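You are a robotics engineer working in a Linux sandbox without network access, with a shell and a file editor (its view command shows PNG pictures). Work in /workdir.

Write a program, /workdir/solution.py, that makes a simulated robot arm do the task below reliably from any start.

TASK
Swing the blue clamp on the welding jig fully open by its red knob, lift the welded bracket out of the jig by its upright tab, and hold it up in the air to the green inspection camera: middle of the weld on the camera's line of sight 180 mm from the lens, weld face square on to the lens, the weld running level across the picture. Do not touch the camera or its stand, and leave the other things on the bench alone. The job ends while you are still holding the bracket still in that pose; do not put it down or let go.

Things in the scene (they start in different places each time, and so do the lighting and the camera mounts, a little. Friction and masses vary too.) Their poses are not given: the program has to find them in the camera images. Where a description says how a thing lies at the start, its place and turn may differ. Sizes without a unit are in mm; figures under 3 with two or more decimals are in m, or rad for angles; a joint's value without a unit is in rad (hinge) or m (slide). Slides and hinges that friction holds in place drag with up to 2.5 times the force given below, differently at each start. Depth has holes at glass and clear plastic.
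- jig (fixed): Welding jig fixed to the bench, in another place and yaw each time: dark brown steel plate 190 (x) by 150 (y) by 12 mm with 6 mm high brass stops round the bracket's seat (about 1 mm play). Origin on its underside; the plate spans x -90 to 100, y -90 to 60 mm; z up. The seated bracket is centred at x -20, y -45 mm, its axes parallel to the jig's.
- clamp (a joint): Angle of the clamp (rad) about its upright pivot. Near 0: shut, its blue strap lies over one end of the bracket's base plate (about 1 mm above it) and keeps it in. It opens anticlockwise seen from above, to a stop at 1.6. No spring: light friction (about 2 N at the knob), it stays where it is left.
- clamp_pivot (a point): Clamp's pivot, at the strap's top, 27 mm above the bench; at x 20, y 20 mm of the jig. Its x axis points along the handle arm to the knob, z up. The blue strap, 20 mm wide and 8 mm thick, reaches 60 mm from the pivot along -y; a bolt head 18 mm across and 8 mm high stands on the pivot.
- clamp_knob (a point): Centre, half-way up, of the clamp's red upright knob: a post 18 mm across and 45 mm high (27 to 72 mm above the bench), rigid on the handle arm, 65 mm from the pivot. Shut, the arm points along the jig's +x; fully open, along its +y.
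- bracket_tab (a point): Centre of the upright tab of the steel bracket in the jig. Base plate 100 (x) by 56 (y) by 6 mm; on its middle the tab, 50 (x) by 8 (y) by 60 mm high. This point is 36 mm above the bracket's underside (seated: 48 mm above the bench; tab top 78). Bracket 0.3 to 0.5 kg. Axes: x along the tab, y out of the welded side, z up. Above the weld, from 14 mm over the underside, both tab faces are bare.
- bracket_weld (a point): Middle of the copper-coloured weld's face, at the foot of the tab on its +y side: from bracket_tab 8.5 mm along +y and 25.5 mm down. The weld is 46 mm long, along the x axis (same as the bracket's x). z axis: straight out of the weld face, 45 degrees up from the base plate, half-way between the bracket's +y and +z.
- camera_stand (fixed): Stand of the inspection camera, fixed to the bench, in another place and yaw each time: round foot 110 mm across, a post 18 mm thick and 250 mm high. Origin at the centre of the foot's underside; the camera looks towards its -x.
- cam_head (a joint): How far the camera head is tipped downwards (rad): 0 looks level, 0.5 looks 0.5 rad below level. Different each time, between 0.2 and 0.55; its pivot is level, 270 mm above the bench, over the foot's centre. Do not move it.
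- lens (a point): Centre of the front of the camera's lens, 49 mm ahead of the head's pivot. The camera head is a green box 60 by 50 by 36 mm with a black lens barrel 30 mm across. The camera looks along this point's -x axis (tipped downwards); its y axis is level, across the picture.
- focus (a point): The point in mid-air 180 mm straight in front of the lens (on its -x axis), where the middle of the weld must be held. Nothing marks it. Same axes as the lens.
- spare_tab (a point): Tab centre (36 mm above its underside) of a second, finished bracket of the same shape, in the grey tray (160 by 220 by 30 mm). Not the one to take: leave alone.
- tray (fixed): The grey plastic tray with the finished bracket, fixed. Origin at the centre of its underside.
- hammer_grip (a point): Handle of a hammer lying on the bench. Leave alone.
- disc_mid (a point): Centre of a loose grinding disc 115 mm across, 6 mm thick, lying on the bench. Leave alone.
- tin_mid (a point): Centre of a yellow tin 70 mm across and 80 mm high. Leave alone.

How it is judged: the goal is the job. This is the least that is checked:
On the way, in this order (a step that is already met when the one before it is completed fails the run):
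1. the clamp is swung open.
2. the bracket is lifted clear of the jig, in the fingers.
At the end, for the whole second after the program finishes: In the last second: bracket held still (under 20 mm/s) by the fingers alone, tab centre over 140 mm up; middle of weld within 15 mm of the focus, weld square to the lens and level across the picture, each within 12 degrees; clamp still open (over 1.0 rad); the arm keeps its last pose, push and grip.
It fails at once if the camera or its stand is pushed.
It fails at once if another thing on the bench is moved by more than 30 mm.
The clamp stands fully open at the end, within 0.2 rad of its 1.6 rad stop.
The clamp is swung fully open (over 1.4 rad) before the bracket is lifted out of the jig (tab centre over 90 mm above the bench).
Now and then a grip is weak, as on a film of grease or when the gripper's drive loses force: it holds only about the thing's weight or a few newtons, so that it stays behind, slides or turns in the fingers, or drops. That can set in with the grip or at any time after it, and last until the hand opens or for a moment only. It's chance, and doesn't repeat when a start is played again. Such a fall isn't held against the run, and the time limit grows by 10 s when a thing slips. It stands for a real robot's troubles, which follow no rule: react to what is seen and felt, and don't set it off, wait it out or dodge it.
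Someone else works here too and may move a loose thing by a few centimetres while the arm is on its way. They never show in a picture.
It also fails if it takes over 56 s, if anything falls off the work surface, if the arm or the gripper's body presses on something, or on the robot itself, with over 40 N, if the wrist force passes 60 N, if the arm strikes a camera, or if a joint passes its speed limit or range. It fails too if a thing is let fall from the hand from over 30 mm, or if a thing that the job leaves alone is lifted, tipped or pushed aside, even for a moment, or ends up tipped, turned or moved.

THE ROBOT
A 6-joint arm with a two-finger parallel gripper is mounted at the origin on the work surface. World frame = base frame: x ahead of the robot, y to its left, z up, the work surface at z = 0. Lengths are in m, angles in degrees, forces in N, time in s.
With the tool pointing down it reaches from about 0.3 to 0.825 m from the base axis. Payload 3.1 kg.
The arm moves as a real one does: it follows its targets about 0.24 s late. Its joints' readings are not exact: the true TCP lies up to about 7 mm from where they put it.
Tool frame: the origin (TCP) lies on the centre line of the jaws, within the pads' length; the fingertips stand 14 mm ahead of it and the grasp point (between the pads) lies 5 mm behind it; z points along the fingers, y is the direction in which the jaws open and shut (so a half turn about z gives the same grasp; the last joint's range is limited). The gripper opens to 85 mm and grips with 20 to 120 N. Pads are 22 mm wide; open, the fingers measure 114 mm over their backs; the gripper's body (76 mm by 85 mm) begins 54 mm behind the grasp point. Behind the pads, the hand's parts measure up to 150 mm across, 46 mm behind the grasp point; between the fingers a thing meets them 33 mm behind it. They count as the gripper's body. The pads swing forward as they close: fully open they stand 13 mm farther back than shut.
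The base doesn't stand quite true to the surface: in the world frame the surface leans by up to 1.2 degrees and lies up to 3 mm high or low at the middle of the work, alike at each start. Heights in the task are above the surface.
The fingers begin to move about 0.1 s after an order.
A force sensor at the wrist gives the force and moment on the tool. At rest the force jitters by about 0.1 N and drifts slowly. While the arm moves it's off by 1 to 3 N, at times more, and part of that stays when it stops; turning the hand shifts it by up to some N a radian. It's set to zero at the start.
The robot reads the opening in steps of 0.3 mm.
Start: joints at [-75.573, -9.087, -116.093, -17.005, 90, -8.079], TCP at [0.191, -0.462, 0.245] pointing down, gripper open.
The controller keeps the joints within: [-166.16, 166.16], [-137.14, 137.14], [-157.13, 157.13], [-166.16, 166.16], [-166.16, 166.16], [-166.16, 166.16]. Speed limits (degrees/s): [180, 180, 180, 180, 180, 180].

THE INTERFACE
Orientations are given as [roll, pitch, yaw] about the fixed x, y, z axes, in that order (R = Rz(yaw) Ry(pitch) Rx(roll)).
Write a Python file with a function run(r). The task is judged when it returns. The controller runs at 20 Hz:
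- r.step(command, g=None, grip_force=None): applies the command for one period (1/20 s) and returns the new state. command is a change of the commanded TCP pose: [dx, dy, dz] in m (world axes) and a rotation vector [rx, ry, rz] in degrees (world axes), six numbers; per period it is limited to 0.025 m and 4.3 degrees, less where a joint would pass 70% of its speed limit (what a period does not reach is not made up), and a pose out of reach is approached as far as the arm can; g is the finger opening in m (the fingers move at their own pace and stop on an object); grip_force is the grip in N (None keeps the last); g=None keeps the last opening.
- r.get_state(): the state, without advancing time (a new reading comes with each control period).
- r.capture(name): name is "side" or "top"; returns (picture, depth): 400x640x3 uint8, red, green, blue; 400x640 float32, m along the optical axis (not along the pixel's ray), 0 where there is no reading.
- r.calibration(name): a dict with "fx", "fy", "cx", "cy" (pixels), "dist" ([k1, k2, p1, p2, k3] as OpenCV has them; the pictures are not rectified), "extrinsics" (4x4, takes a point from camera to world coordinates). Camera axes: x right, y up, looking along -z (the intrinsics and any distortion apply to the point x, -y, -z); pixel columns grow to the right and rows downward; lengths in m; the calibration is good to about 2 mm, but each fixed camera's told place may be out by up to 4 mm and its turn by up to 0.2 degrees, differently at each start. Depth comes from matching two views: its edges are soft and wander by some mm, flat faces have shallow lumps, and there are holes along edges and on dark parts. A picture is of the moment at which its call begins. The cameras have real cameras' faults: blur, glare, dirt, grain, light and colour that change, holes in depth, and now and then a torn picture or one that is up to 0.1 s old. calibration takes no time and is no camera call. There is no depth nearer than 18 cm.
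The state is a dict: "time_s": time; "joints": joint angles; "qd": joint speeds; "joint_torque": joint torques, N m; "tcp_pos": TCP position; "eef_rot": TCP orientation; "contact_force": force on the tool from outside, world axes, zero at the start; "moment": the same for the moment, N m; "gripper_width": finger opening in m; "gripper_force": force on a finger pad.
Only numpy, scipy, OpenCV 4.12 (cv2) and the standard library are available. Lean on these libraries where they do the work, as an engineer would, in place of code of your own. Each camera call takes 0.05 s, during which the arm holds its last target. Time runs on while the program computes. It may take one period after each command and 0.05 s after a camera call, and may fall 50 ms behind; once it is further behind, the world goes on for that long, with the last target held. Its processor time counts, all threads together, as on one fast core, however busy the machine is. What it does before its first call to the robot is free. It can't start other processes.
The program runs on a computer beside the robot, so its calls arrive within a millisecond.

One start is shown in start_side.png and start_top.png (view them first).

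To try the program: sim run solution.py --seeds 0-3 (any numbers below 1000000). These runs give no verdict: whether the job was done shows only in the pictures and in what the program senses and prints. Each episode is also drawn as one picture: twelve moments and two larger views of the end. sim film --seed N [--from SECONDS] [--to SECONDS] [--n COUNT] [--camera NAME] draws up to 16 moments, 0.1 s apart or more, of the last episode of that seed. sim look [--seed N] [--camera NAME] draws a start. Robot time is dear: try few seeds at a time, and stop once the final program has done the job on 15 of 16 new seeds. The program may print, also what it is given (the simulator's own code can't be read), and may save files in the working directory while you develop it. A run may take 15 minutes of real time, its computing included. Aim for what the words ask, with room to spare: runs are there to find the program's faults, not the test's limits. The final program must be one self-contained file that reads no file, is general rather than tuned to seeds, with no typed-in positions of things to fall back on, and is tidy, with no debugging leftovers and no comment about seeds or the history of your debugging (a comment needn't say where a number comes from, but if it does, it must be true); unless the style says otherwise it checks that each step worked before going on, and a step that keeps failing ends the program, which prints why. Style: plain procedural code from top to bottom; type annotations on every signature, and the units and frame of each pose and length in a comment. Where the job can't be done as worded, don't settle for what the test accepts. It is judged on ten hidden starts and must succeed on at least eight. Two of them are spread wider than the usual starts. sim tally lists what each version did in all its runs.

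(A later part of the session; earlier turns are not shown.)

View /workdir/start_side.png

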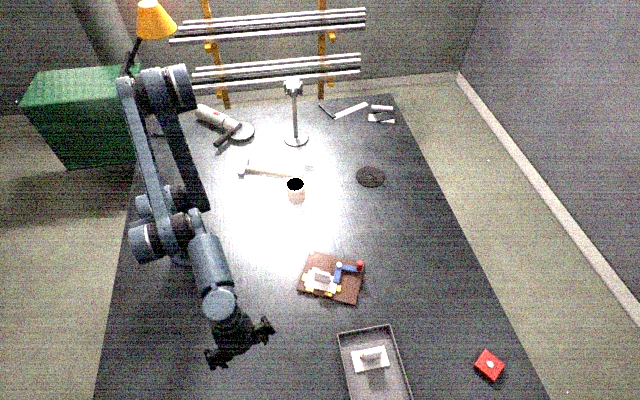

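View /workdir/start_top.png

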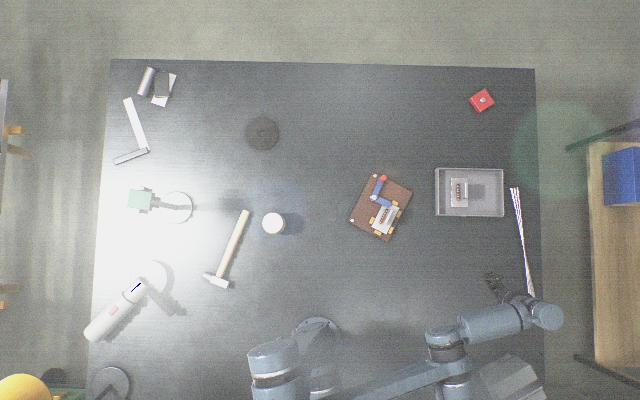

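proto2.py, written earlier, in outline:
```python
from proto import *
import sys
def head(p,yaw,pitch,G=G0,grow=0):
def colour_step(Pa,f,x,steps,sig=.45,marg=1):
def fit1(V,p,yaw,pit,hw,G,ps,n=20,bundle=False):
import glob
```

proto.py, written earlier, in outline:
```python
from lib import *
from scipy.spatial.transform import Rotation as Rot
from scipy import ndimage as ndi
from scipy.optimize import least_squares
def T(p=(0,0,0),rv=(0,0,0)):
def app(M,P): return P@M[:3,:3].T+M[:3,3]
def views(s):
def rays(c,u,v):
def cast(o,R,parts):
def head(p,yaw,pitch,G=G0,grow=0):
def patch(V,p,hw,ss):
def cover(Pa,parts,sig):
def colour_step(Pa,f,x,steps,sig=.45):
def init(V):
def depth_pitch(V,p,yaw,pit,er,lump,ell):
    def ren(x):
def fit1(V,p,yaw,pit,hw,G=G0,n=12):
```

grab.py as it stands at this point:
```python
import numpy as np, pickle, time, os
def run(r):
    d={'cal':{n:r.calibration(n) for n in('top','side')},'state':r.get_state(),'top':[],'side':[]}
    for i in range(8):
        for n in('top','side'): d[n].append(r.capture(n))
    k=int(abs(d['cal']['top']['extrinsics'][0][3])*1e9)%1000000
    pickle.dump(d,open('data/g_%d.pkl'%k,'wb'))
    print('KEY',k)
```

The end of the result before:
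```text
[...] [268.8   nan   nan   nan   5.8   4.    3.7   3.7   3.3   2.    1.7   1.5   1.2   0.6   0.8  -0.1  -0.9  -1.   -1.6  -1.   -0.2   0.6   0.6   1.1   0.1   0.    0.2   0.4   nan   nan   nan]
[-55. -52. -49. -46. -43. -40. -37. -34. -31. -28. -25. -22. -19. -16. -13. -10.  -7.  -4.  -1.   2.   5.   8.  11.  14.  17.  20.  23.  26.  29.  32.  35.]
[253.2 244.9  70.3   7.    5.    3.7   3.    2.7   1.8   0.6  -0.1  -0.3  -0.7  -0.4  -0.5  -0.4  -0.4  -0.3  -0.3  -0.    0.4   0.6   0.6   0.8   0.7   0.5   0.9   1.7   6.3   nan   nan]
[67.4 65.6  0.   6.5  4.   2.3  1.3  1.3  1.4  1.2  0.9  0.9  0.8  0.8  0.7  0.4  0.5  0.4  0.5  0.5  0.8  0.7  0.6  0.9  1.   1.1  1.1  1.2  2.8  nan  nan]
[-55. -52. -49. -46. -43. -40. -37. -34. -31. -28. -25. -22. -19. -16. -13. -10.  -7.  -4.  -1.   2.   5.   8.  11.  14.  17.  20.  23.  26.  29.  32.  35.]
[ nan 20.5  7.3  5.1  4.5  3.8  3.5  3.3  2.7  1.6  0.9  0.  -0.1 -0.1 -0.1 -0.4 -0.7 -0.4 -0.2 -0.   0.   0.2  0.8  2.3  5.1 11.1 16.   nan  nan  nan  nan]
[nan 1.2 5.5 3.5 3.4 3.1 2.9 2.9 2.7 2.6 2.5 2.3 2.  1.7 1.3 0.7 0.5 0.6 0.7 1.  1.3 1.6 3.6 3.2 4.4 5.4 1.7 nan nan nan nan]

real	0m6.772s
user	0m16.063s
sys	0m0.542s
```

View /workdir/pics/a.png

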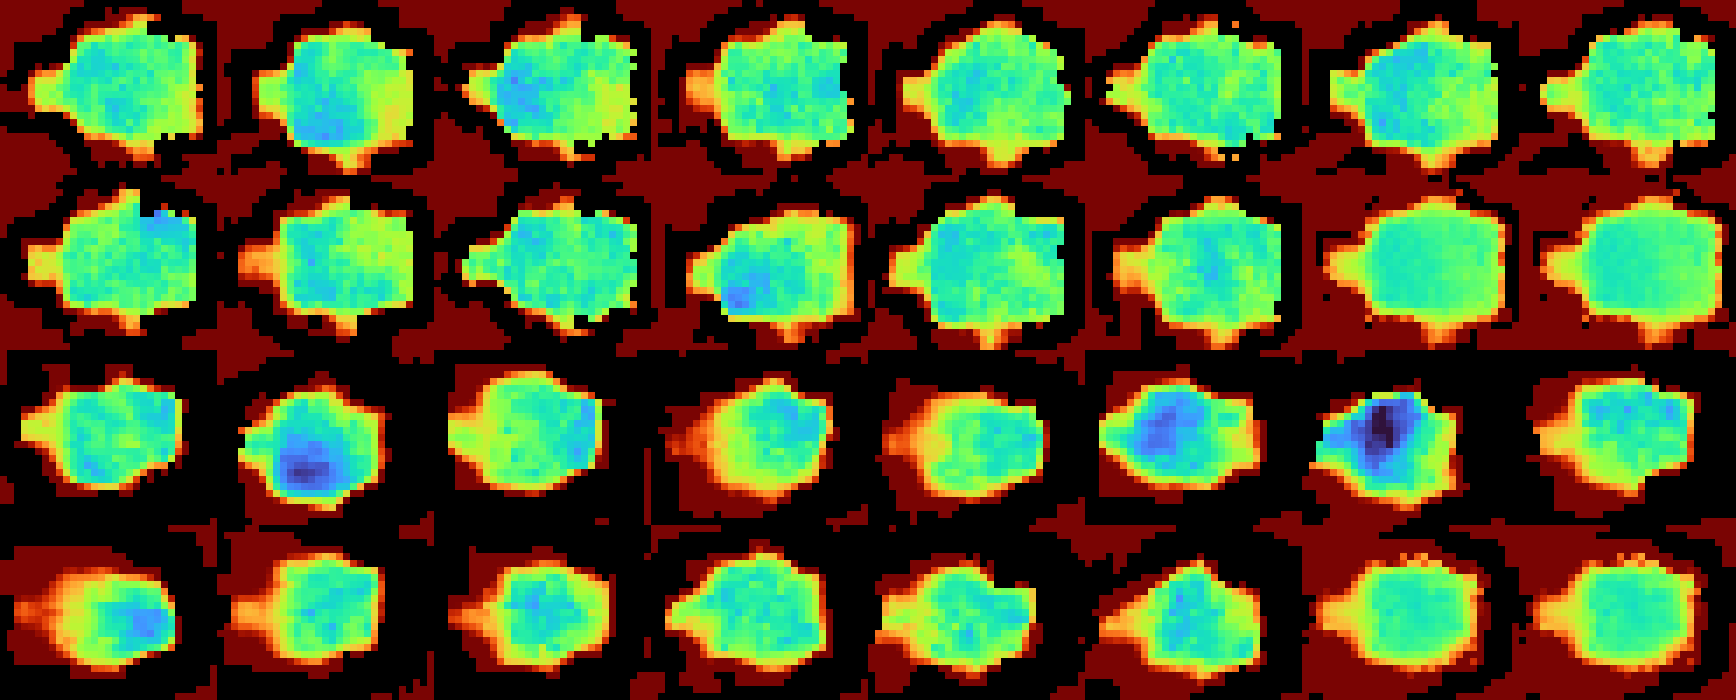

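```bash
cd /workdir; cat > p4.py <<'E'
from proto2 import *
G=pickle.load(open('G.pkl','rb'));F=pickle.load(open('fits.pkl','rb'))
def dpitch(V,p,yaw,pit,er,ell=6.5,barrel=True,nug=1.):
    Pa=patch(V,p,24,1)
    for it in range(3):
        H=T(p,(0,0,yaw))@T(rv=(0,-pit,0));L=app(np.linalg.inv(H),Pa['P']);x,y,z=L.transpose(2,0,1)
        top=(abs(x)<.025)&(abs(y)<.021);z=z-np.nanmedian(z[top&(abs(z-.018)<.012)])
        inner=ndi.distance_transform_edt(abs(z)<.012)>er
        bar=(x<-.034)&(x>-.045)&(abs(y)<.006)
        m=inner&(top|(bar&barrel));e=(z+bar*.0037)[m];A=np.c_[x[m],np.ones(m.sum())]
        uv=np.argwhere(m);r2=((uv[:,None]-uv)**2).sum(-1)
        C=np.exp(-r2/ell**2)+np.eye(len(uv))*nug+.4*np.exp(-np.sqrt(r2)/2.5);Ci=np.linalg.solve(C,A)
        pit+=np.linalg.solve(A.T@Ci,Ci.T@e)[0]
    return np.degrees(pit)
if __name__=='__main__':
  np.set_printoptions(precision=1)
  for s in range(NS):
    o=[]
    for k,n in enumerate(('top','side')):
        r=F[s][k];a=(VS[s][n],r[:3]/1e3,np.radians(r[3]),np.radians(r[4]))
        o+=[np.array([dpitch(*a,er,barrel=b) for b in(False,True) for er in(1.5,2.3,3.1)])]
    print(s,*o)
E
export OMP_NUM_THREADS=1 OPENBLAS_NUM_THREADS=1; time python3 p4.py
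```

```text
0 [28.8 27.4 27.7 28.1 27.  27.4] [28.7 28.  28.  29.4 28.8 28. ]
1 [19.4 19.6 19.4 19.5 19.7 19.4] [16.  16.3 17.1 17.5 16.5 17.4]
2 [18.  17.9 17.3 19.1 18.5 17.1] [23.  23.  22.9 20.2 19.7 20. ]
3 [22.2 20.8 21.5 21.8 20.9 21.5] [20.7 25.3 25.1 21.3 24.6 23.7]
4 [21.2 20.1 19.  19.8 19.5 19. ] [23.9 23.3 24.9 22.8 23.4 24.9]
5 [18.5 18.1 18.4 18.3 18.1 18.9] [13.2 12.5 12.3 13.8 12.8 11.9]
6 [12.1 11.5 11.4 12.7 11.6 11.3] [6.3 5.4 4.9 8.1 7.  5.6]
7 [16.2 16.1 15.4 14.3 14.7 14.5] [15.4 15.5 14.5 15.1 15.  14.5]
8 [16.4 15.2 14.9 15.6 15.2 15.1] [18.8 21.4 23.5 16.2 19.6 23.5]
9 [ 9.   7.6  8.5 11.5 10.2 10. ] [12.1 11.8 13.2 11.2 11.1 13.2]
10 [28.9 28.2 29.1 26.6 26.5 27.9] [22.1 22.6 22.5 23.4 23.2 22.5]
11 [25.1 24.7 25.6 25.2 24.8 25.6] [25.  26.3 26.8 24.  25.1 25.5]
12 [11.2 10.8 10.9 11.7 11.5 11.4] [13.1 13.8 14.6 10.7 10.8 14.6]
13 [13.4 13.5 14.3 13.3 13.6 14. ] [12.1 10.9 10.6 12.  11.3 10.6]

real	0m4.989s
user	0m3.353s
sys	0m0.710s
```

```bash
cd /workdir; cat > solution.py <<'E'
"""Open the jig's clamp, lift the welded bracket out and hold its weld up to the inspection camera.

Units: m, rad, N and s, unless a comment says otherwise. A pose is a 4x4 matrix that takes points
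from a thing's own frame (as the task defines it) to the world frame, unless a comment names another.
Things are located by drawing a model of them and fitting the drawing to the depth and colour pictures.
"""
from typing import Any, Callable

import cv2
import numpy as np
from scipy import ndimage
from scipy.spatial.transform import Rotation

Array = np.ndarray
View = dict[str, Any]               # one camera's calibration and pictures
Solid = tuple[Array, Array, Array]  # pose; normals of its pairs of faces (own frame); half widths (m)
Model = Callable[[Array], list[Solid]]  # parameters -> solids

# Jig frame, m (angle in rad).
PIVOT = np.array([0.020, 0.020, 0.0])
SEAT = np.array([-0.020, -0.045, 0.012])
KNOB_ARM = 0.065
KNOB_TCP_HEIGHT = 0.054
CLAMP_STOP = 1.6
# Bracket frame (the tab's axes, origin at the middle of the underside), m.
WELD = np.array([0.0, 0.0085, 0.0105])
TAB_TCP_HEIGHT = 0.038
# Inspection camera: m above the bench, m ahead of the head's pivot, rad below level.
HEAD_HEIGHT = 0.270
FOCUS_DISTANCE = 0.049 + 0.180
TILT_RANGE = (0.2, 0.55)

PERIOD = 0.05       # s
HOVER = 0.075       # m back along the tool axis, where an approach begins
FULLY_OPEN = 0.085  # m between the pads


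# ---------------------------------------------------------------- geometry

def pose(shift: Any = (0, 0, 0), turn: Any = (0, 0, 0)) -> Array:
    """Pose from a position (m) and a rotation vector (rad), both in the parent frame."""
    result = np.eye(4)
    result[:3, :3] = cv2.Rodrigues(np.array(turn, float))[0]
    result[:3, 3] = shift
    return result


def apply(frame: Array, points: Array) -> Array:
    """Points (m) of a frame, given in its parent frame."""
    return points @ frame[:3, :3].T + frame[:3, 3]


def change(start: Array, end: Array) -> Array:
    """Shift (m) and rotation vector (rad) from one pose to another, in world axes."""
    return np.r_[end[:3, 3] - start[:3, 3], Rotation.from_matrix(end[:3, :3] @ start[:3, :3].T).as_rotvec()]


def changed(start: Array, delta: Array) -> Array:
    """A pose after a shift (m) and a turn (rad) about its own origin, in world axes."""
    result = pose(turn=delta[3:]) @ start
    result[:3, 3] = start[:3, 3] + delta[:3]
    return result


def box(frame: Array, centre: Any, size: Any) -> Solid:
    """Box with its centre and size in mm, in the given frame."""
    return frame @ pose(np.array(centre) / 1000), np.eye(3), np.array(size) / 2000


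def post(frame: Array, centre: Any, diameter: float, length: float) -> Solid:
    """Twelve-sided post along z, with its centre and sizes in mm, in the given frame."""
    angle = np.arange(6) * np.pi / 6
    normals = np.r_[np.c_[np.cos(angle), np.sin(angle), np.zeros(6)], [[0, 0, 1]]]
    return frame @ pose(np.array(centre) / 1000), normals, np.r_[[0.99 * diameter] * 6, length] / 2000


def bracket_solids(bracket: Array) -> list[Solid]:
    """Base plate, tab and weld of a bracket at the given pose (sizes in mm, bracket frame)."""
    return [box(bracket, (0, 0, 3), (100, 56, 6)), box(bracket, (0, 0, 36), (50, 8, 60)),
            box(bracket @ pose((0, 0.004, 0.006), (np.pi / 4, 0, 0)), (0, 0, 0), (46, 12.7, 8))]


def jig_solids(jig: Array, angle: float) -> list[Solid]:
    """Plate, strap, handle arm, bolt and knob, the clamp at `angle` rad (sizes in mm, jig and clamp frames)."""
    clamp = jig @ pose(PIVOT, (0, 0, angle))
    return [box(jig, (5, -15, 6), (190, 150, 12)), box(clamp, (0, -25, 23), (20, 70, 8)),
            box(clamp, (35, 0, 23), (70, 16, 8)), post(clamp, (0, 0, 31), 18, 8), post(clamp, (65, 0, 49.5), 18, 45)]


def camera_solids(pivot: Array, yaw: float, tilt: float, bloom: float) -> list[Solid]:
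    """Head, barrel, yoke and post about `pivot` (m, world); `bloom` (mm) is what glare adds to the head's size."""
    stand = pose(pivot, (0, 0, yaw))
    head = stand @ pose(turn=(0, -tilt, 0))
    return [box(head, (0, 0, 0), (57.5 + bloom, 48.4 + bloom, 35)),
            post(head @ pose(turn=(0, np.pi / 2, 0)), (0, 0, -38.3), 28.6, 20),
            box(stand, (0, 31, -12), (16.5, 7.7, 50)), box(stand, (0, -31, -12), (16.5, 7.7, 50)),
            box(stand, (0, 0, -30.5), (16.5, 54, 13)), post(stand, (0, 0, -145), 18, 250)]
E
cat > drive.py <<'E'
# quick first motion test built on the prototypes
def fail(m): raise RuntimeError(m)
def rays(view,u,v):
    n=cv2.undistortPoints(np.stack([u,v],-1).reshape(-1,1,2).astype(np.float32),view['K'],view['dist']).reshape(-1,2)
    return np.c_[n[:,0],-n[:,1],-np.ones(len(n))].astype(np.float32)
def look(r,view,n):
    fr=[r.capture(view['name']) for _ in range(n)]
    D=np.array([f[1] for f in fr]);c=(D>0).sum(0);d=np.where(c*2>n,D.sum(0)/np.maximum(c,1),np.nan)
    view['depth']=d;view['points']=apply(view['pose'],view['rays']*d[...,None])
def tcp(s):
    M=np.eye(4);M[:3,:3]=Rotation.from_euler('xyz',s['eef_rot'],degrees=True).as_matrix();M[:3,3]=s['tcp_pos'];return M
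def send(r,d,**k): return r.step(np.r_[d[:3],np.degrees(d[3:])],**k)
def wait(r,t,**k):
    for _ in range(round(t/PERIOD)): s=r.step(np.zeros(6),**k)
    return s
def move(r,goal,v=.3,w=1.1,**k):
    d=change(tcp(r.get_state()),goal);n=int(max(np.linalg.norm(d[:3])/v,np.linalg.norm(d[3:])/w,.2)*1.57/PERIOD)+1
    for f in np.diff(-np.cos(np.linspace(0,np.pi,n+1))/2): send(r,d*f,**k)
    wait(r,.5)
def show(tag,s):
    M=tcp(s);print(tag,round(s['time_s'],2),np.round(s['tcp_pos']*1e3,1),'F',np.round(s['contact_force']@M[:3,:3],1),'M',np.round(s['moment']@M[:3,:3],2),round(s['gripper_width']*1e3,1),round(s['gripper_force'],1))
def run(r):
    jig=pose(JIG[:3],(0,0,JIG[3]));flip=pose(turn=(np.pi,0,0))
    kn=lambda a,h=0:jig@pose(PIVOT,(0,0,a))@pose((KNOB_ARM,0,KNOB_TCP_HEIGHT+h))@flip
    def snap():
        for i in range(5):r.capture('top');r.capture('side')
    snap()
    move(r,kn(JIG[4],HOVER),g=.05);move(r,kn(JIG[4]),.12);show('down',r.get_state())
    for i in range(12): show('cl',wait(r,.05,g=.024,grip_force=20))
    A=np.r_[np.linspace(JIG[4],1.45,45),np.arange(1.455,1.8,.005)]
    for i,(a,b) in enumerate(zip(A,A[1:])):
        s=send(r,change(kn(a),kn(b)))
        if i%3==0 or np.linalg.norm(s['contact_force'])>7:show('sw %.2f'%b,s)
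        if np.linalg.norm(s['contact_force'])>12:break
    for i in range(6): show('st',wait(r,.05))
    wait(r,.4,g=.05);move(r,kn(1.6,HOVER+.03));snap()
    br=jig@pose(SEAT);gr=pose((0,0,TAB_TCP_HEIGHT))@flip
    move(r,br@pose((0,0,HOVER))@gr);move(r,br@gr,.12);show('down',r.get_state())
    for i in range(16): show('cl',wait(r,.05,g=0,grip_force=20))
    for i in range(6): show('cl',wait(r,.05,g=0,grip_force=100))
    move(r,br@pose((0,0,.02))@gr,.08);show('lift',r.get_state())
    move(r,br@pose((0,0,.13))@gr,.2);show('lift',r.get_state());snap()
    H=pose(HEAD[:3],(0,0,HEAD[3]))@pose(turn=(0,-HEAD[4],0))
    B=H@pose((-FOCUS_DISTANCE,0,0),(0,0,-np.pi/2))@pose(turn=(-np.pi/4,0,0))@pose(-WELD)
    move(r,B@gr);show('end',r.get_state());snap();print(r.get_state(),change(tcp(r.get_state()),B@gr))
E
cat > rec.py <<'E'

_run=run
def run(r):
    import pickle
    log={'cal':{n:r.calibration(n) for n in('top','side')},'caps':[],'steps':[]}
    class R:
        def step(s,c,g=None,grip_force=None):
            st=r.step(c,g=g,grip_force=grip_force);log['steps'].append((c,g,st));return st
        def get_state(s): return r.get_state()
        def calibration(s,n): return r.calibration(n)
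        def capture(s,n):
            st=r.get_state();f=r.capture(n);log['caps'].append((n,st,f));return f
    try: _run(R())
    finally:
        k=int(abs(log['cal']['top']['extrinsics'][0][3])*1e9)%1000000
        pickle.dump(log,open('data/g_%d.pkl'%k,'wb'));print('KEY',k)
E
python3 - <<'E'
from proto import *
V=views(0)['top'];I,P=V['I'],V['P']
near=(np.hypot(P[...,0]-.52,P[...,1]+.22)<.16)
k=P[near&(I[...,0]-I[...,1]>80)&(P[...,2]>.05)].mean(0);t=P[near&(I[...,0]-I[...,1]<20)&(P[...,2]>.06)&(np.linalg.norm(P-k,axis=-1)>.04)].mean(0)
b=P[near&(I.min(-1)>170)&(P[...,2]>.028)&(np.linalg.norm(P-t,axis=-1)>.07)&(np.linalg.norm((P-t)[...,:2],axis=-1)>.06)].mean(0)
yaw=np.arctan2(*(b-t)[1::-1])-np.arctan2(65,40);a=np.arctan2(*(k-b)[1::-1])-yaw;o=app(T(b,(0,0,yaw)),np.array([-.02,-.02,0]));print(k,t,b,yaw,a)
open('t1.py','w').write(open('solution.py').read()+f"JIG=[{o[0]},{o[1]},.003,{yaw},{a}];HEAD=[.506,.417,.2675,1.277,.5]\n"+open('drive.py').read()+open('rec.py').read())
E
sim run t1.py --seeds 0
```

```text
[ 0.6125 -0.2383  0.0599] [ 0.4901 -0.2384  0.065 ] [ 0.5595 -0.205   0.0328] -0.5697750670101351 0.008292200652027626
seed 0: stopped at 25.15 s: the program stopped with an error, or used up its computing time (25.15 s)
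  peaks (forces smoothed over 0.04 s; joint_speed as a share of its limit): {'wrist_N': 28.67, 'joint_speed': 0.29}
  printed:
    down 5.2 [ 614.7 -239.4   57.1] F [-1.8  1.7  0.2] M [-0.06 -0.06 -0.02] 50.0 0.0
    cl 5.25 [ 614.7 -239.4   57. ] F [-1.8  1.8 -0.1] M [-0.05 -0.07 -0.01] 50.0 0.0
    cl 5.3 [ 614.7 -239.3   57. ] F [-1.8  1.5  0.1] M [-0.05 -0.07 -0.01] 50.0 0.0
    cl 5.35 [ 614.7 -239.3   56.9] F [-1.9  1.4 -0.1] M [-0.04 -0.07 -0.01] 44.2 0.0
    cl 5.4 [ 614.7 -239.3   56.9] F [-2.   1.5  0.2] M [-0.04 -0.07 -0.02] 36.9 0.0
    cl 5.45 [ 614.7 -239.3   56.8] F [-1.9  1.6 -0. ] M [-0.05 -0.08 -0.02] 29.2 0.0
    cl 5.5 [ 614.6 -239.3   56.8] F [-2.   1.7  0.1] M [-0.05 -0.06 -0.01] 24.3 0.0
    cl 5.55 [ 614.6 -239.3   56.8] F [-1.8  1.6 -0.1] M [-0.05 -0.06  0.  ] 24.0 0.0
    cl 5.6 [ 614.7 -239.3   56.8] F [-1.9  1.7  0. ] M [-0.05 -0.08 -0.01] 24.0 0.0
    cl 5.65 [ 614.6 -239.3   56.8] F [-2.   1.5 -0.1] M [-0.05 -0.08 -0.01] 24.0 0.0
    cl 5.7 [ 614.6 -239.3   56.7] F [-2.   1.5 -0. ] M [-0.04 -0.07 -0.02] 24.0 0.0
    cl 5.75 [ 614.6 -239.3   56.7] F [-1.8  1.6  0. ] M [-0.06 -0.07 -0.  ] 24.0 0.0
    cl 5.8 [ 614.6 -239.3   56.7] F [-1.9  1.5  0. ] M [-0.05 -0.08 -0.01] 24.0 0.0
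    sw 0.04 5.85 [ 614.6 -239.3   56.7] F [-1.8  1.6  0. ] M [-0.05 -0.07 -0.02] 24.0 0.0
    sw 0.14 6.0 [ 614.6 -239.1   56.4] F [-1.5  1.3 -0.6] M [-0.07 -0.06 -0.02] 24.0 0.0
    sw 0.24 6.15 [ 615.6 -235.8   55.8] F [-5.2  6.  -3.3] M [-0.85 -0.56 -0.  ] 24.0 2.0
    sw 0.27 6.2 [ 616.2 -234.5   55.8] F [-3.7  6.4 -2.6] M [-0.89 -0.32 -0.01] 24.0 2.2
    sw 0.30 6.25 [ 616.9 -232.9   55.8] F [-2.1  7.1 -1.9] M [-0.97  0.06 -0.04] 24.0 2.4
    sw 0.34 6.3 [ 617.6 -231.3   55.8] F [-1.1  8.3 -1.7] M [-1.05  0.26 -0.06] 24.0 2.5
    sw 0.37 6.35 [ 618.2 -229.6   55.8] F [ 0.   7.7 -1.6] M [-1.08  0.46 -0.08] 24.0 2.7
    sw 0.40 6.4 [ 618.9 -227.7   55.8] F [-0.   7.3 -0.1] M [-1.1   0.46 -0.07] 24.0 2.7
    sw 0.43 6.45 [ 619.6 -225.8   55.8] F [-0.4  6.9 -0.5] M [-1.09  0.39 -0.07] 24.0 2.7
    sw 0.47 6.5 [ 620.3 -223.7   55.8] F [-2.7  7.6 -0.6] M [-1.05  0.16 -0.05] 24.0 2.5
    sw 0.50 6.55 [ 621.  -221.7   55.7] F [-4.7  7.7 -1.7] M [-0.95 -0.24 -0.03] 24.0 2.3
    sw 0.53 6.6 [ 621.6 -219.6   55.6] F [-6.7  6.3 -2.4] M [-0.85 -0.71  0.  ] 24.0 2.0
    sw 0.57 6.65 [ 622.3 -217.6   55.5] F [-5.2  5.9 -2.4] M [-0.83 -0.64  0.  ] 24.0 2.0
    sw 0.60 6.7 [ 622.7 -215.6   55.4] F [-4.4  5.9 -4.1] M [-0.87 -0.59 -0.01] 24.0 2.1
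    sw 0.63 6.75 [ 623.2 -213.5   55.1] F [-5.6  6.4 -4.1] M [-0.89 -0.53 -0.02] 24.0 2.1
    sw 0.66 6.8 [ 623.5 -211.5   54.8] F [-5.1  6.7 -4.3] M [-0.95 -0.35 -0.03] 24.0 2.2
    sw 0.70 6.85 [ 623.8 -209.4   54.4] F [-3.1  6.6 -6. ] M [-1.01 -0.19 -0.04] 24.0 2.3
    sw 0.73 6.9 [ 623.9 -207.3   54.1] F [-3.9  6.6 -6.4] M [-1.02 -0.04 -0.05] 24.0 2.4
    sw 0.76 6.95 [ 623.9 -205.1   54.1] F [-3.5  6.6 -5.4] M [-1.05 -0.   -0.06] 24.0 2.5
    sw 0.79 7.0 [ 623.9 -203.    54.1] F [-2.6  6.8 -4.6] M [-1.08  0.14 -0.07] 24.0 2.6
    sw 0.83 7.05 [ 623.9 -200.8   54.1] F [-1.9  7.7 -4.3] M [-1.11  0.29 -0.08] 24.0 2.7
    sw 0.86 7.1 [ 623.7 -198.6   54.1] F [-0.7  7.  -3.8] M [-1.16  0.45 -0.09] 24.0 2.8
    sw 0.89 7.15 [ 623.5 -196.4   54.1] F [ 0.4  6.7 -3.8] M [-1.19  0.6  -0.1 ] 24.0 2.9
    sw 0.93 7.2 [ 623.2 -194.1   54.1] F [-0.2  7.6 -2.2] M [-1.22  0.74 -0.11] 24.0 3.0
    sw 0.99 7.3 [ 622.4 -189.7   54. ] F [ 0.2  7.6 -1.3] M [-1.24  0.8  -0.14] 24.0 3.1
    sw 1.02 7.35 [ 621.8 -187.5   54. ] F [ 1.   8.  -2.1] M [-1.24  0.81 -0.13] 24.0 3.1
    sw 1.06 7.4 [ 621.2 -185.3   54. ] F [ 0.2  7.  -2.3] M [-1.24  0.82 -0.12] 24.0 3.1
    sw 1.12 7.5 [ 619.7 -181.1   53.9] F [-0.1  7.  -1.2] M [-1.22  0.83 -0.13] 24.0 3.1
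    sw 1.16 7.55 [ 618.9 -179.    53.9] F [ 0.9  7.4 -0.6] M [-1.22  0.81 -0.13] 24.0 3.1
    sw 1.22 7.65 [ 617.1 -174.9   53.8] F [-1.2  7.1 -0.4] M [-1.22  0.82 -0.13] 24.0 3.1
    sw 1.32 7.8 [ 613.9 -168.8   53.8] F [-0.8  6.2 -1.2] M [-1.16  0.62 -0.12] 24.0 3.0
    sw 1.42 7.95 [ 610.2 -163.1   53.8] F [-2.7  5.6 -1.6] M [-1.12  0.44 -0.12] 24.0 2.9
    sw 1.46 8.1 [ 606.1 -157.9   53.8] F [-3.5  5.3 -1.9] M [-1.03  0.31 -0.11] 24.0 2.7
    sw 1.47 8.25 [ 603.1 -154.7   53.7] F [-3.9  5.5 -1.3] M [-0.99  0.29 -0.12] 24.0 2.6
    sw 1.49 8.4 [ 601.5 -153.2   53.7] F [-3.9  5.  -1.8] M [-0.98  0.29 -0.1 ] 24.0 2.6
    sw 1.50 8.55 [ 600.5 -152.3   53.7] F [-3.7  5.1 -1. ] M [-0.97  0.31 -0.12] 24.0 2.6
    sw 1.52 8.7 [ 599.6 -151.5   53.7] F [-4.1  4.9 -1.4] M [-0.96  0.28 -0.12] 24.0 2.5
    sw 1.53 8.85 [ 598.8 -150.8   53.7] F [-3.9  4.3 -0.9] M [-0.94  0.28 -0.11] 24.0 2.5
    sw 1.55 9.0 [ 598.  -150.2   53.7] F [-4.4  4.7 -1.6] M [-0.95  0.25 -0.12] 24.0 2.5
    sw 1.56 9.15 [ 597.2 -149.5   53.7] F [-4.1  4.7 -1.4] M [-0.95  0.23 -0.12] 24.0 2.5
    sw 1.58 9.3 [ 596.4 -148.9   53.7] F [-4.4  4.5 -1.1] M [-0.92  0.2  -0.11] 24.0 2.5
    sw 1.59 9.45 [ 595.6 -148.3   53.7] F [-4.3  4.3 -1.6] M [-0.92  0.2  -0.11] 24.0 2.5
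    sw 1.61 9.6 [ 594.8 -147.7   53.7] F [-4.5  4.9 -1.9] M [-0.92  0.17 -0.11] 24.0 2.5
    sw 1.62 9.75 [ 593.9 -147.1   53.7] F [-4.9  4.3 -1.3] M [-0.92  0.14 -0.11] 24.0 2.5
    sw 1.64 9.9 [ 593.1 -146.5   53.7] F [-4.7  3.7 -1.1] M [-0.89  0.12 -0.1 ] 24.0 2.5
    sw 1.65 10.05 [ 592.3 -146.    53.7] F [-4.5  3.7 -1.1] M [-0.9   0.11 -0.1 ] 24.0 2.4
    sw 1.67 10.2 [ 591.4 -145.4   53.7] F [-4.6  3.7 -1. ] M [-0.89  0.09 -0.1 ] 24.0 2.4
    sw 1.68 10.35 [ 590.6 -144.9   53.7] F [-5.3  4.1 -1. ] M [-0.88  0.08 -0.1 ] 24.0 2.4
    sw 1.70 10.5 [ 589.7 -144.4   53.7] F [-5.1  4.  -1.6] M [-0.87  0.07 -0.1 ] 24.0 2.4
    sw 1.71 10.65 [ 588.8 -143.9   53.6] F [-5.3  4.1 -1.6] M [-0.85  0.05 -0.11] 24.0 2.4
    sw 1.73 10.8 [ 588.  -143.4   53.6] F [-5.9  3.5 -1.4] M [-0.86  0.03 -0.1 ] 24.0 2.4
    sw 1.74 10.95 [ 587.1 -142.9   53.6] F [-5.4  4.  -1.1] M [-0.84  0.02 -0.1 ] 24.0 2.4
    sw 1.76 11.1 [ 586.1 -142.4   53.6] F [-6.   4.7 -0.4] M [-1.06 -0.05 -0.1 ] 24.0 3.1
    sw 1.76 11.15 [ 586.  -142.4   53.7] F [-5.3  8.6  2.7] M [-1.75  0.06 -0.12] 24.0 5.1
    sw 1.77 11.2 [ 585.9 -142.4   53.8] F [-5.2 12.   5.1] M [-2.33  0.02 -0.12] 24.0 6.8
    st 11.25 [ 585.8 -142.5   53.8] F [-4.7 15.5  6.6] M [-2.85  0.14 -0.15] 24.0 8.4
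    st 11.3 [ 585.7 -142.5   53.8] F [-4.9 18.2  8.3] M [-3.33  0.19 -0.16] 24.0 9.8
    st 11.35 [ 585.6 -142.5   53.9] F [-4.6 20.5  9.8] M [-3.71  0.21 -0.16] 24.0 11.0
    st 11.4 [ 585.6 -142.5   53.9] F [-4.2 22.1 10.7] M [-3.96  0.27 -0.18] 24.0 11.7
    st 11.45 [ 585.5 -142.5   53.9] F [-4.4 23.2 11.6] M [-4.16  0.24 -0.17] 24.0 12.3
    st 11.5 [ 585.5 -142.6   53.9] F [-4.  23.9 12.1] M [-4.25  0.3  -0.17] 24.0 12.6
    down 17.8 [ 490.6 -238.3   53.2] F [-1.9  1.4 -0. ] M [-0.05 -0.07 -0.02] 50.0 0.0
    cl 17.85 [ 490.6 -238.3   53.1] F [-2.   1.4  0.2] M [-0.05 -0.08 -0.01] 50.0 0.0
    cl 17.9 [ 490.6 -238.2   53. ] F [-2.   1.3  0.1] M [-0.03 -0.08 -0.01] 50.0 0.0
    cl 17.95 [ 490.6 -238.2   52.9] F [-2.1  1.3  0. ] M [-0.05 -0.06 -0.02] 44.2 0.0
    cl 18.0 [ 490.6 -238.2   52.9] F [-2.   1.4  0.1] M [-0.04 -0.07 -0.02] 36.9 0.0
    cl 18.05 [ 490.6 -238.2   52.8] F [-1.9  1.5  0.1] M [-0.06 -0.06 -0.  ] 29.2 0.0
    cl 18.1 [ 490.6 -238.2   52.8] F [-1.9  1.5  0.1] M [-0.05 -0.08 -0.03] 21.8 0.0
    cl 18.15 [ 490.6 -238.2   52.8] F [-1.9  1.5  0.1] M [-0.06 -0.08 -0.01] 14.2 0.0
    cl 18.2 [ 490.3 -238.8   53. ] F [2.9 1.4 1.2] M [-0.14  0.55  0.03] 7.6 24.1
    cl 18.25 [ 490.1 -239.1   52.9] F [-2.1  2.9  3.2] M [-0.23 -0.13  0.  ] 7.6 23.8
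    cl 18.3 [ 490.1 -239.    52.9] F [-1.2  1.  -1.3] M [-0.15 -0.02 -0.02] 7.6 24.5
    cl 18.35 [ 490.1 -239.1   52.9] F [-1.3  1.6  0.3] M [-0.19 -0.08  0.  ] 7.6 24.3
    cl 18.4 [ 490.1 -239.1   52.9] F [-1.6  1.3 -0.3] M [-0.14 -0.12 -0.  ] 7.6 24.3
    cl 18.45 [ 490.1 -239.1   52.9] F [-1.7  1.4 -0.5] M [-0.15 -0.11 -0.01] 7.6 24.3
    cl 18.5 [ 490.1 -239.1   52.9] F [-1.4  1.6 -0.2] M [-0.16 -0.09 -0.01] 7.6 24.4
    cl 18.55 [ 490.1 -239.1   52.9] F [-1.5  1.4 -0.3] M [-0.17 -0.09 -0.01] 7.6 24.4
    cl 18.6 [ 490.1 -239.1   52.9] F [-1.7  1.4 -0.5] M [-0.14 -0.11 -0.02] 7.6 24.3
    cl 18.65 [ 490.2 -239.1   53. ] F [-2.1  1.   0.4] M [-0.1  -0.19 -0.01] 6.8 100.0
    cl 18.7 [ 490.2 -239.1   53. ] F [-1.1  0.7 -2.1] M [-0.07  0.01 -0.01] 6.8 100.0
    cl 18.75 [ 490.2 -239.1   53. ] F [-1.8  0.8 -1.5] M [-0.05 -0.13 -0.01] 6.8 100.0
    cl 18.8 [ 490.2 -239.1   53. ] F [-1.7  0.8 -1.2] M [-0.06 -0.09 -0.01] 6.8 99.9
    cl 18.85 [ 490.2 -239.1   53. ] F [-1.5  0.9 -1.5] M [-0.08 -0.09 -0.01] 6.8 100.0
    cl 18.9 [ 490.2 -239.1   53. ] F [-1.7  0.8 -1.5] M [-0.07 -0.1  -0.01] 6.8 100.0
    lift 19.8 [ 490.3 -236.9   71.4] F [-2.1  1.5  5. ] M [-0.07 -0.04 -0.02]Traceback (most recent call last):
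      File "/workdir/t1.py", line 159, in run
        pickle.dump(log,open('data/g_%d.pkl'%k,'wb'));print('KEY',k)
        ~~~~~~~~~~~^^^^^^^^^^^^^^^^^^^^^^^^^^^^^^^^^^
    OSError: [Errno 27] File too large
     6.8 99.2
    lift 21.2 [ 491.5 -238.1  183.6] F [-1.8  1.5  4.8] M [-0.06 -0.05 -0.02] 6.8 99.2
    end 24.65 [447.6 223.9 186.5] F [-3.1  0.3  5.7] M [ 0.4  -0.08 -0.02] 6.8 99.2
    {'time_s': 25.15, 'joints': array([  23.88902347,    1.23759505, -111.3661064 ,  -11.76762762,
             77.6772507 ,   41.90948553]), 'qd': array([-0.0043443 ,  0.02863042,  0.06748385, -0.07988292, -0.22702096,
            0.01995216]), 'joint_torque': array([  4.17956412, -12.1066081 ,  29.63494106,  -2.1525755 ,
            -1.28893274,   0.80011297]), 'tcp_pos': array([0.44767047, 0.22415007, 0.18652885]), 'eef_rot': array([ 1.63646094e+02, -5.87487220e-03, -1.68463760e+01]), 'contact_force': array([-3.42015327, -1.05987179, -5.48274911]), 'moment': array([ 0.4038906 , -0.03562619, -0.0184935 ]), 'gripper_force': 99.2060387134552, 'gripper_width': 0.006825} [ 1.22332801e-05  9.85520130e-05 -3.65933412e-05  5.96996667e-05
      8.90600781e-05  2.28402582e-04]
seed 0 drawn, picture: /workdir/pics/film_15_0.png
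1 run
```

View /workdir/pics/film_15_0.png

```bash
cd /workdir; ls -la data | head -6; rm data/g_*; df -h . | tail -1
```

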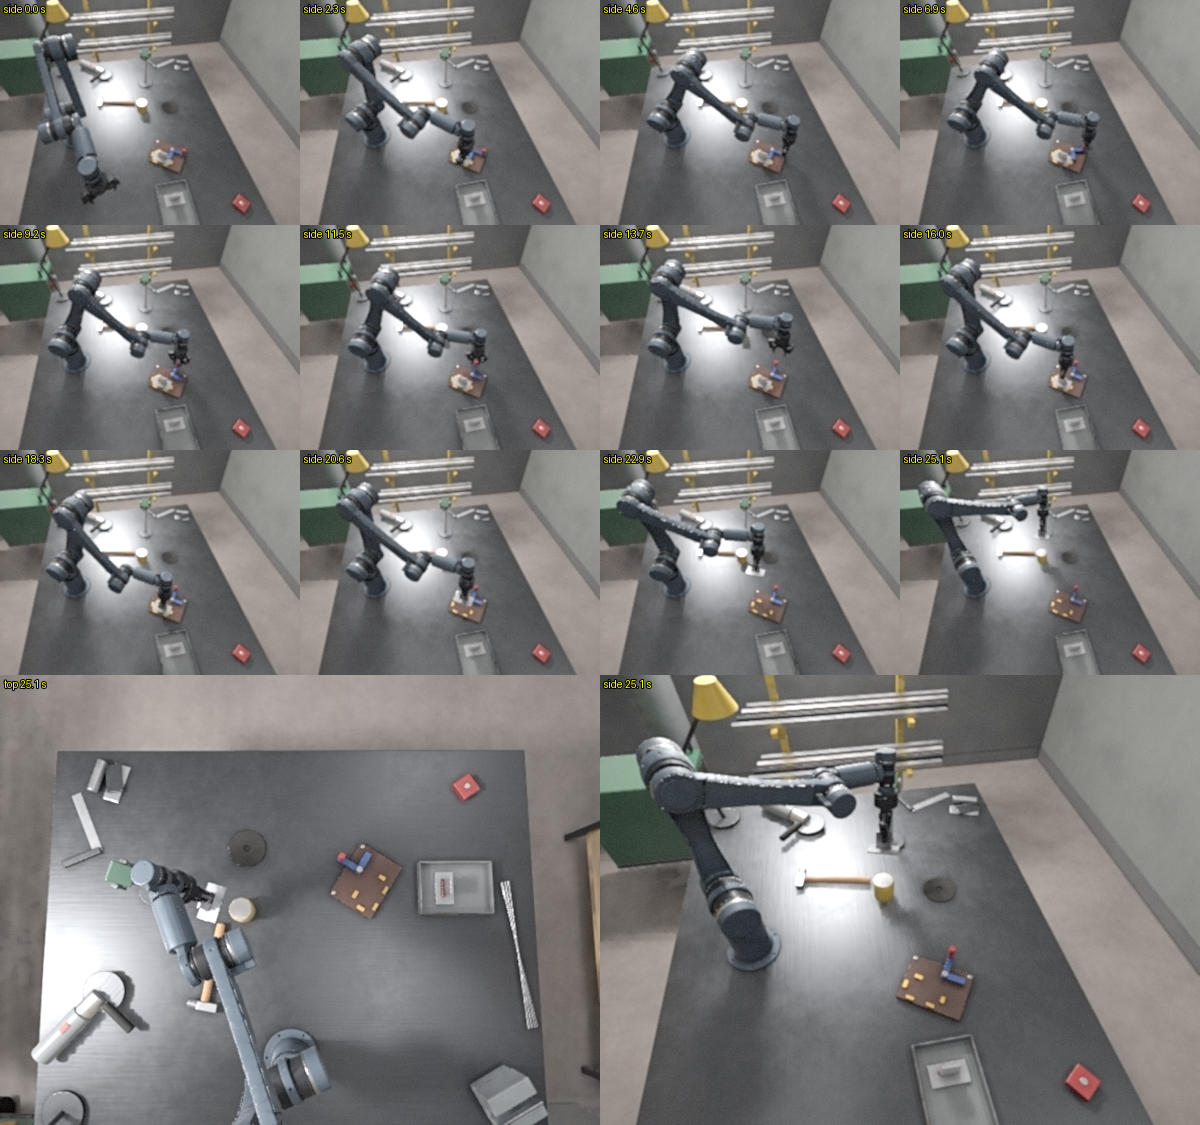

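```text
total 471600
drwxr-xr-x 2 agent agent     4096 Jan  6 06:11 .
drwxr-xr-x 4 agent agent     4096 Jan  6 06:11 ..
-rw-r--r-- 1 agent agent 67108864 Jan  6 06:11 g_294214.pkl
-rw-r--r-- 1 agent agent 35843343 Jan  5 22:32 s0.pkl
-rw-r--r-- 1 agent agent 35843343 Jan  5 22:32 s1.pkl
/dev/vda        252G  2.5G   79G   4% /
```

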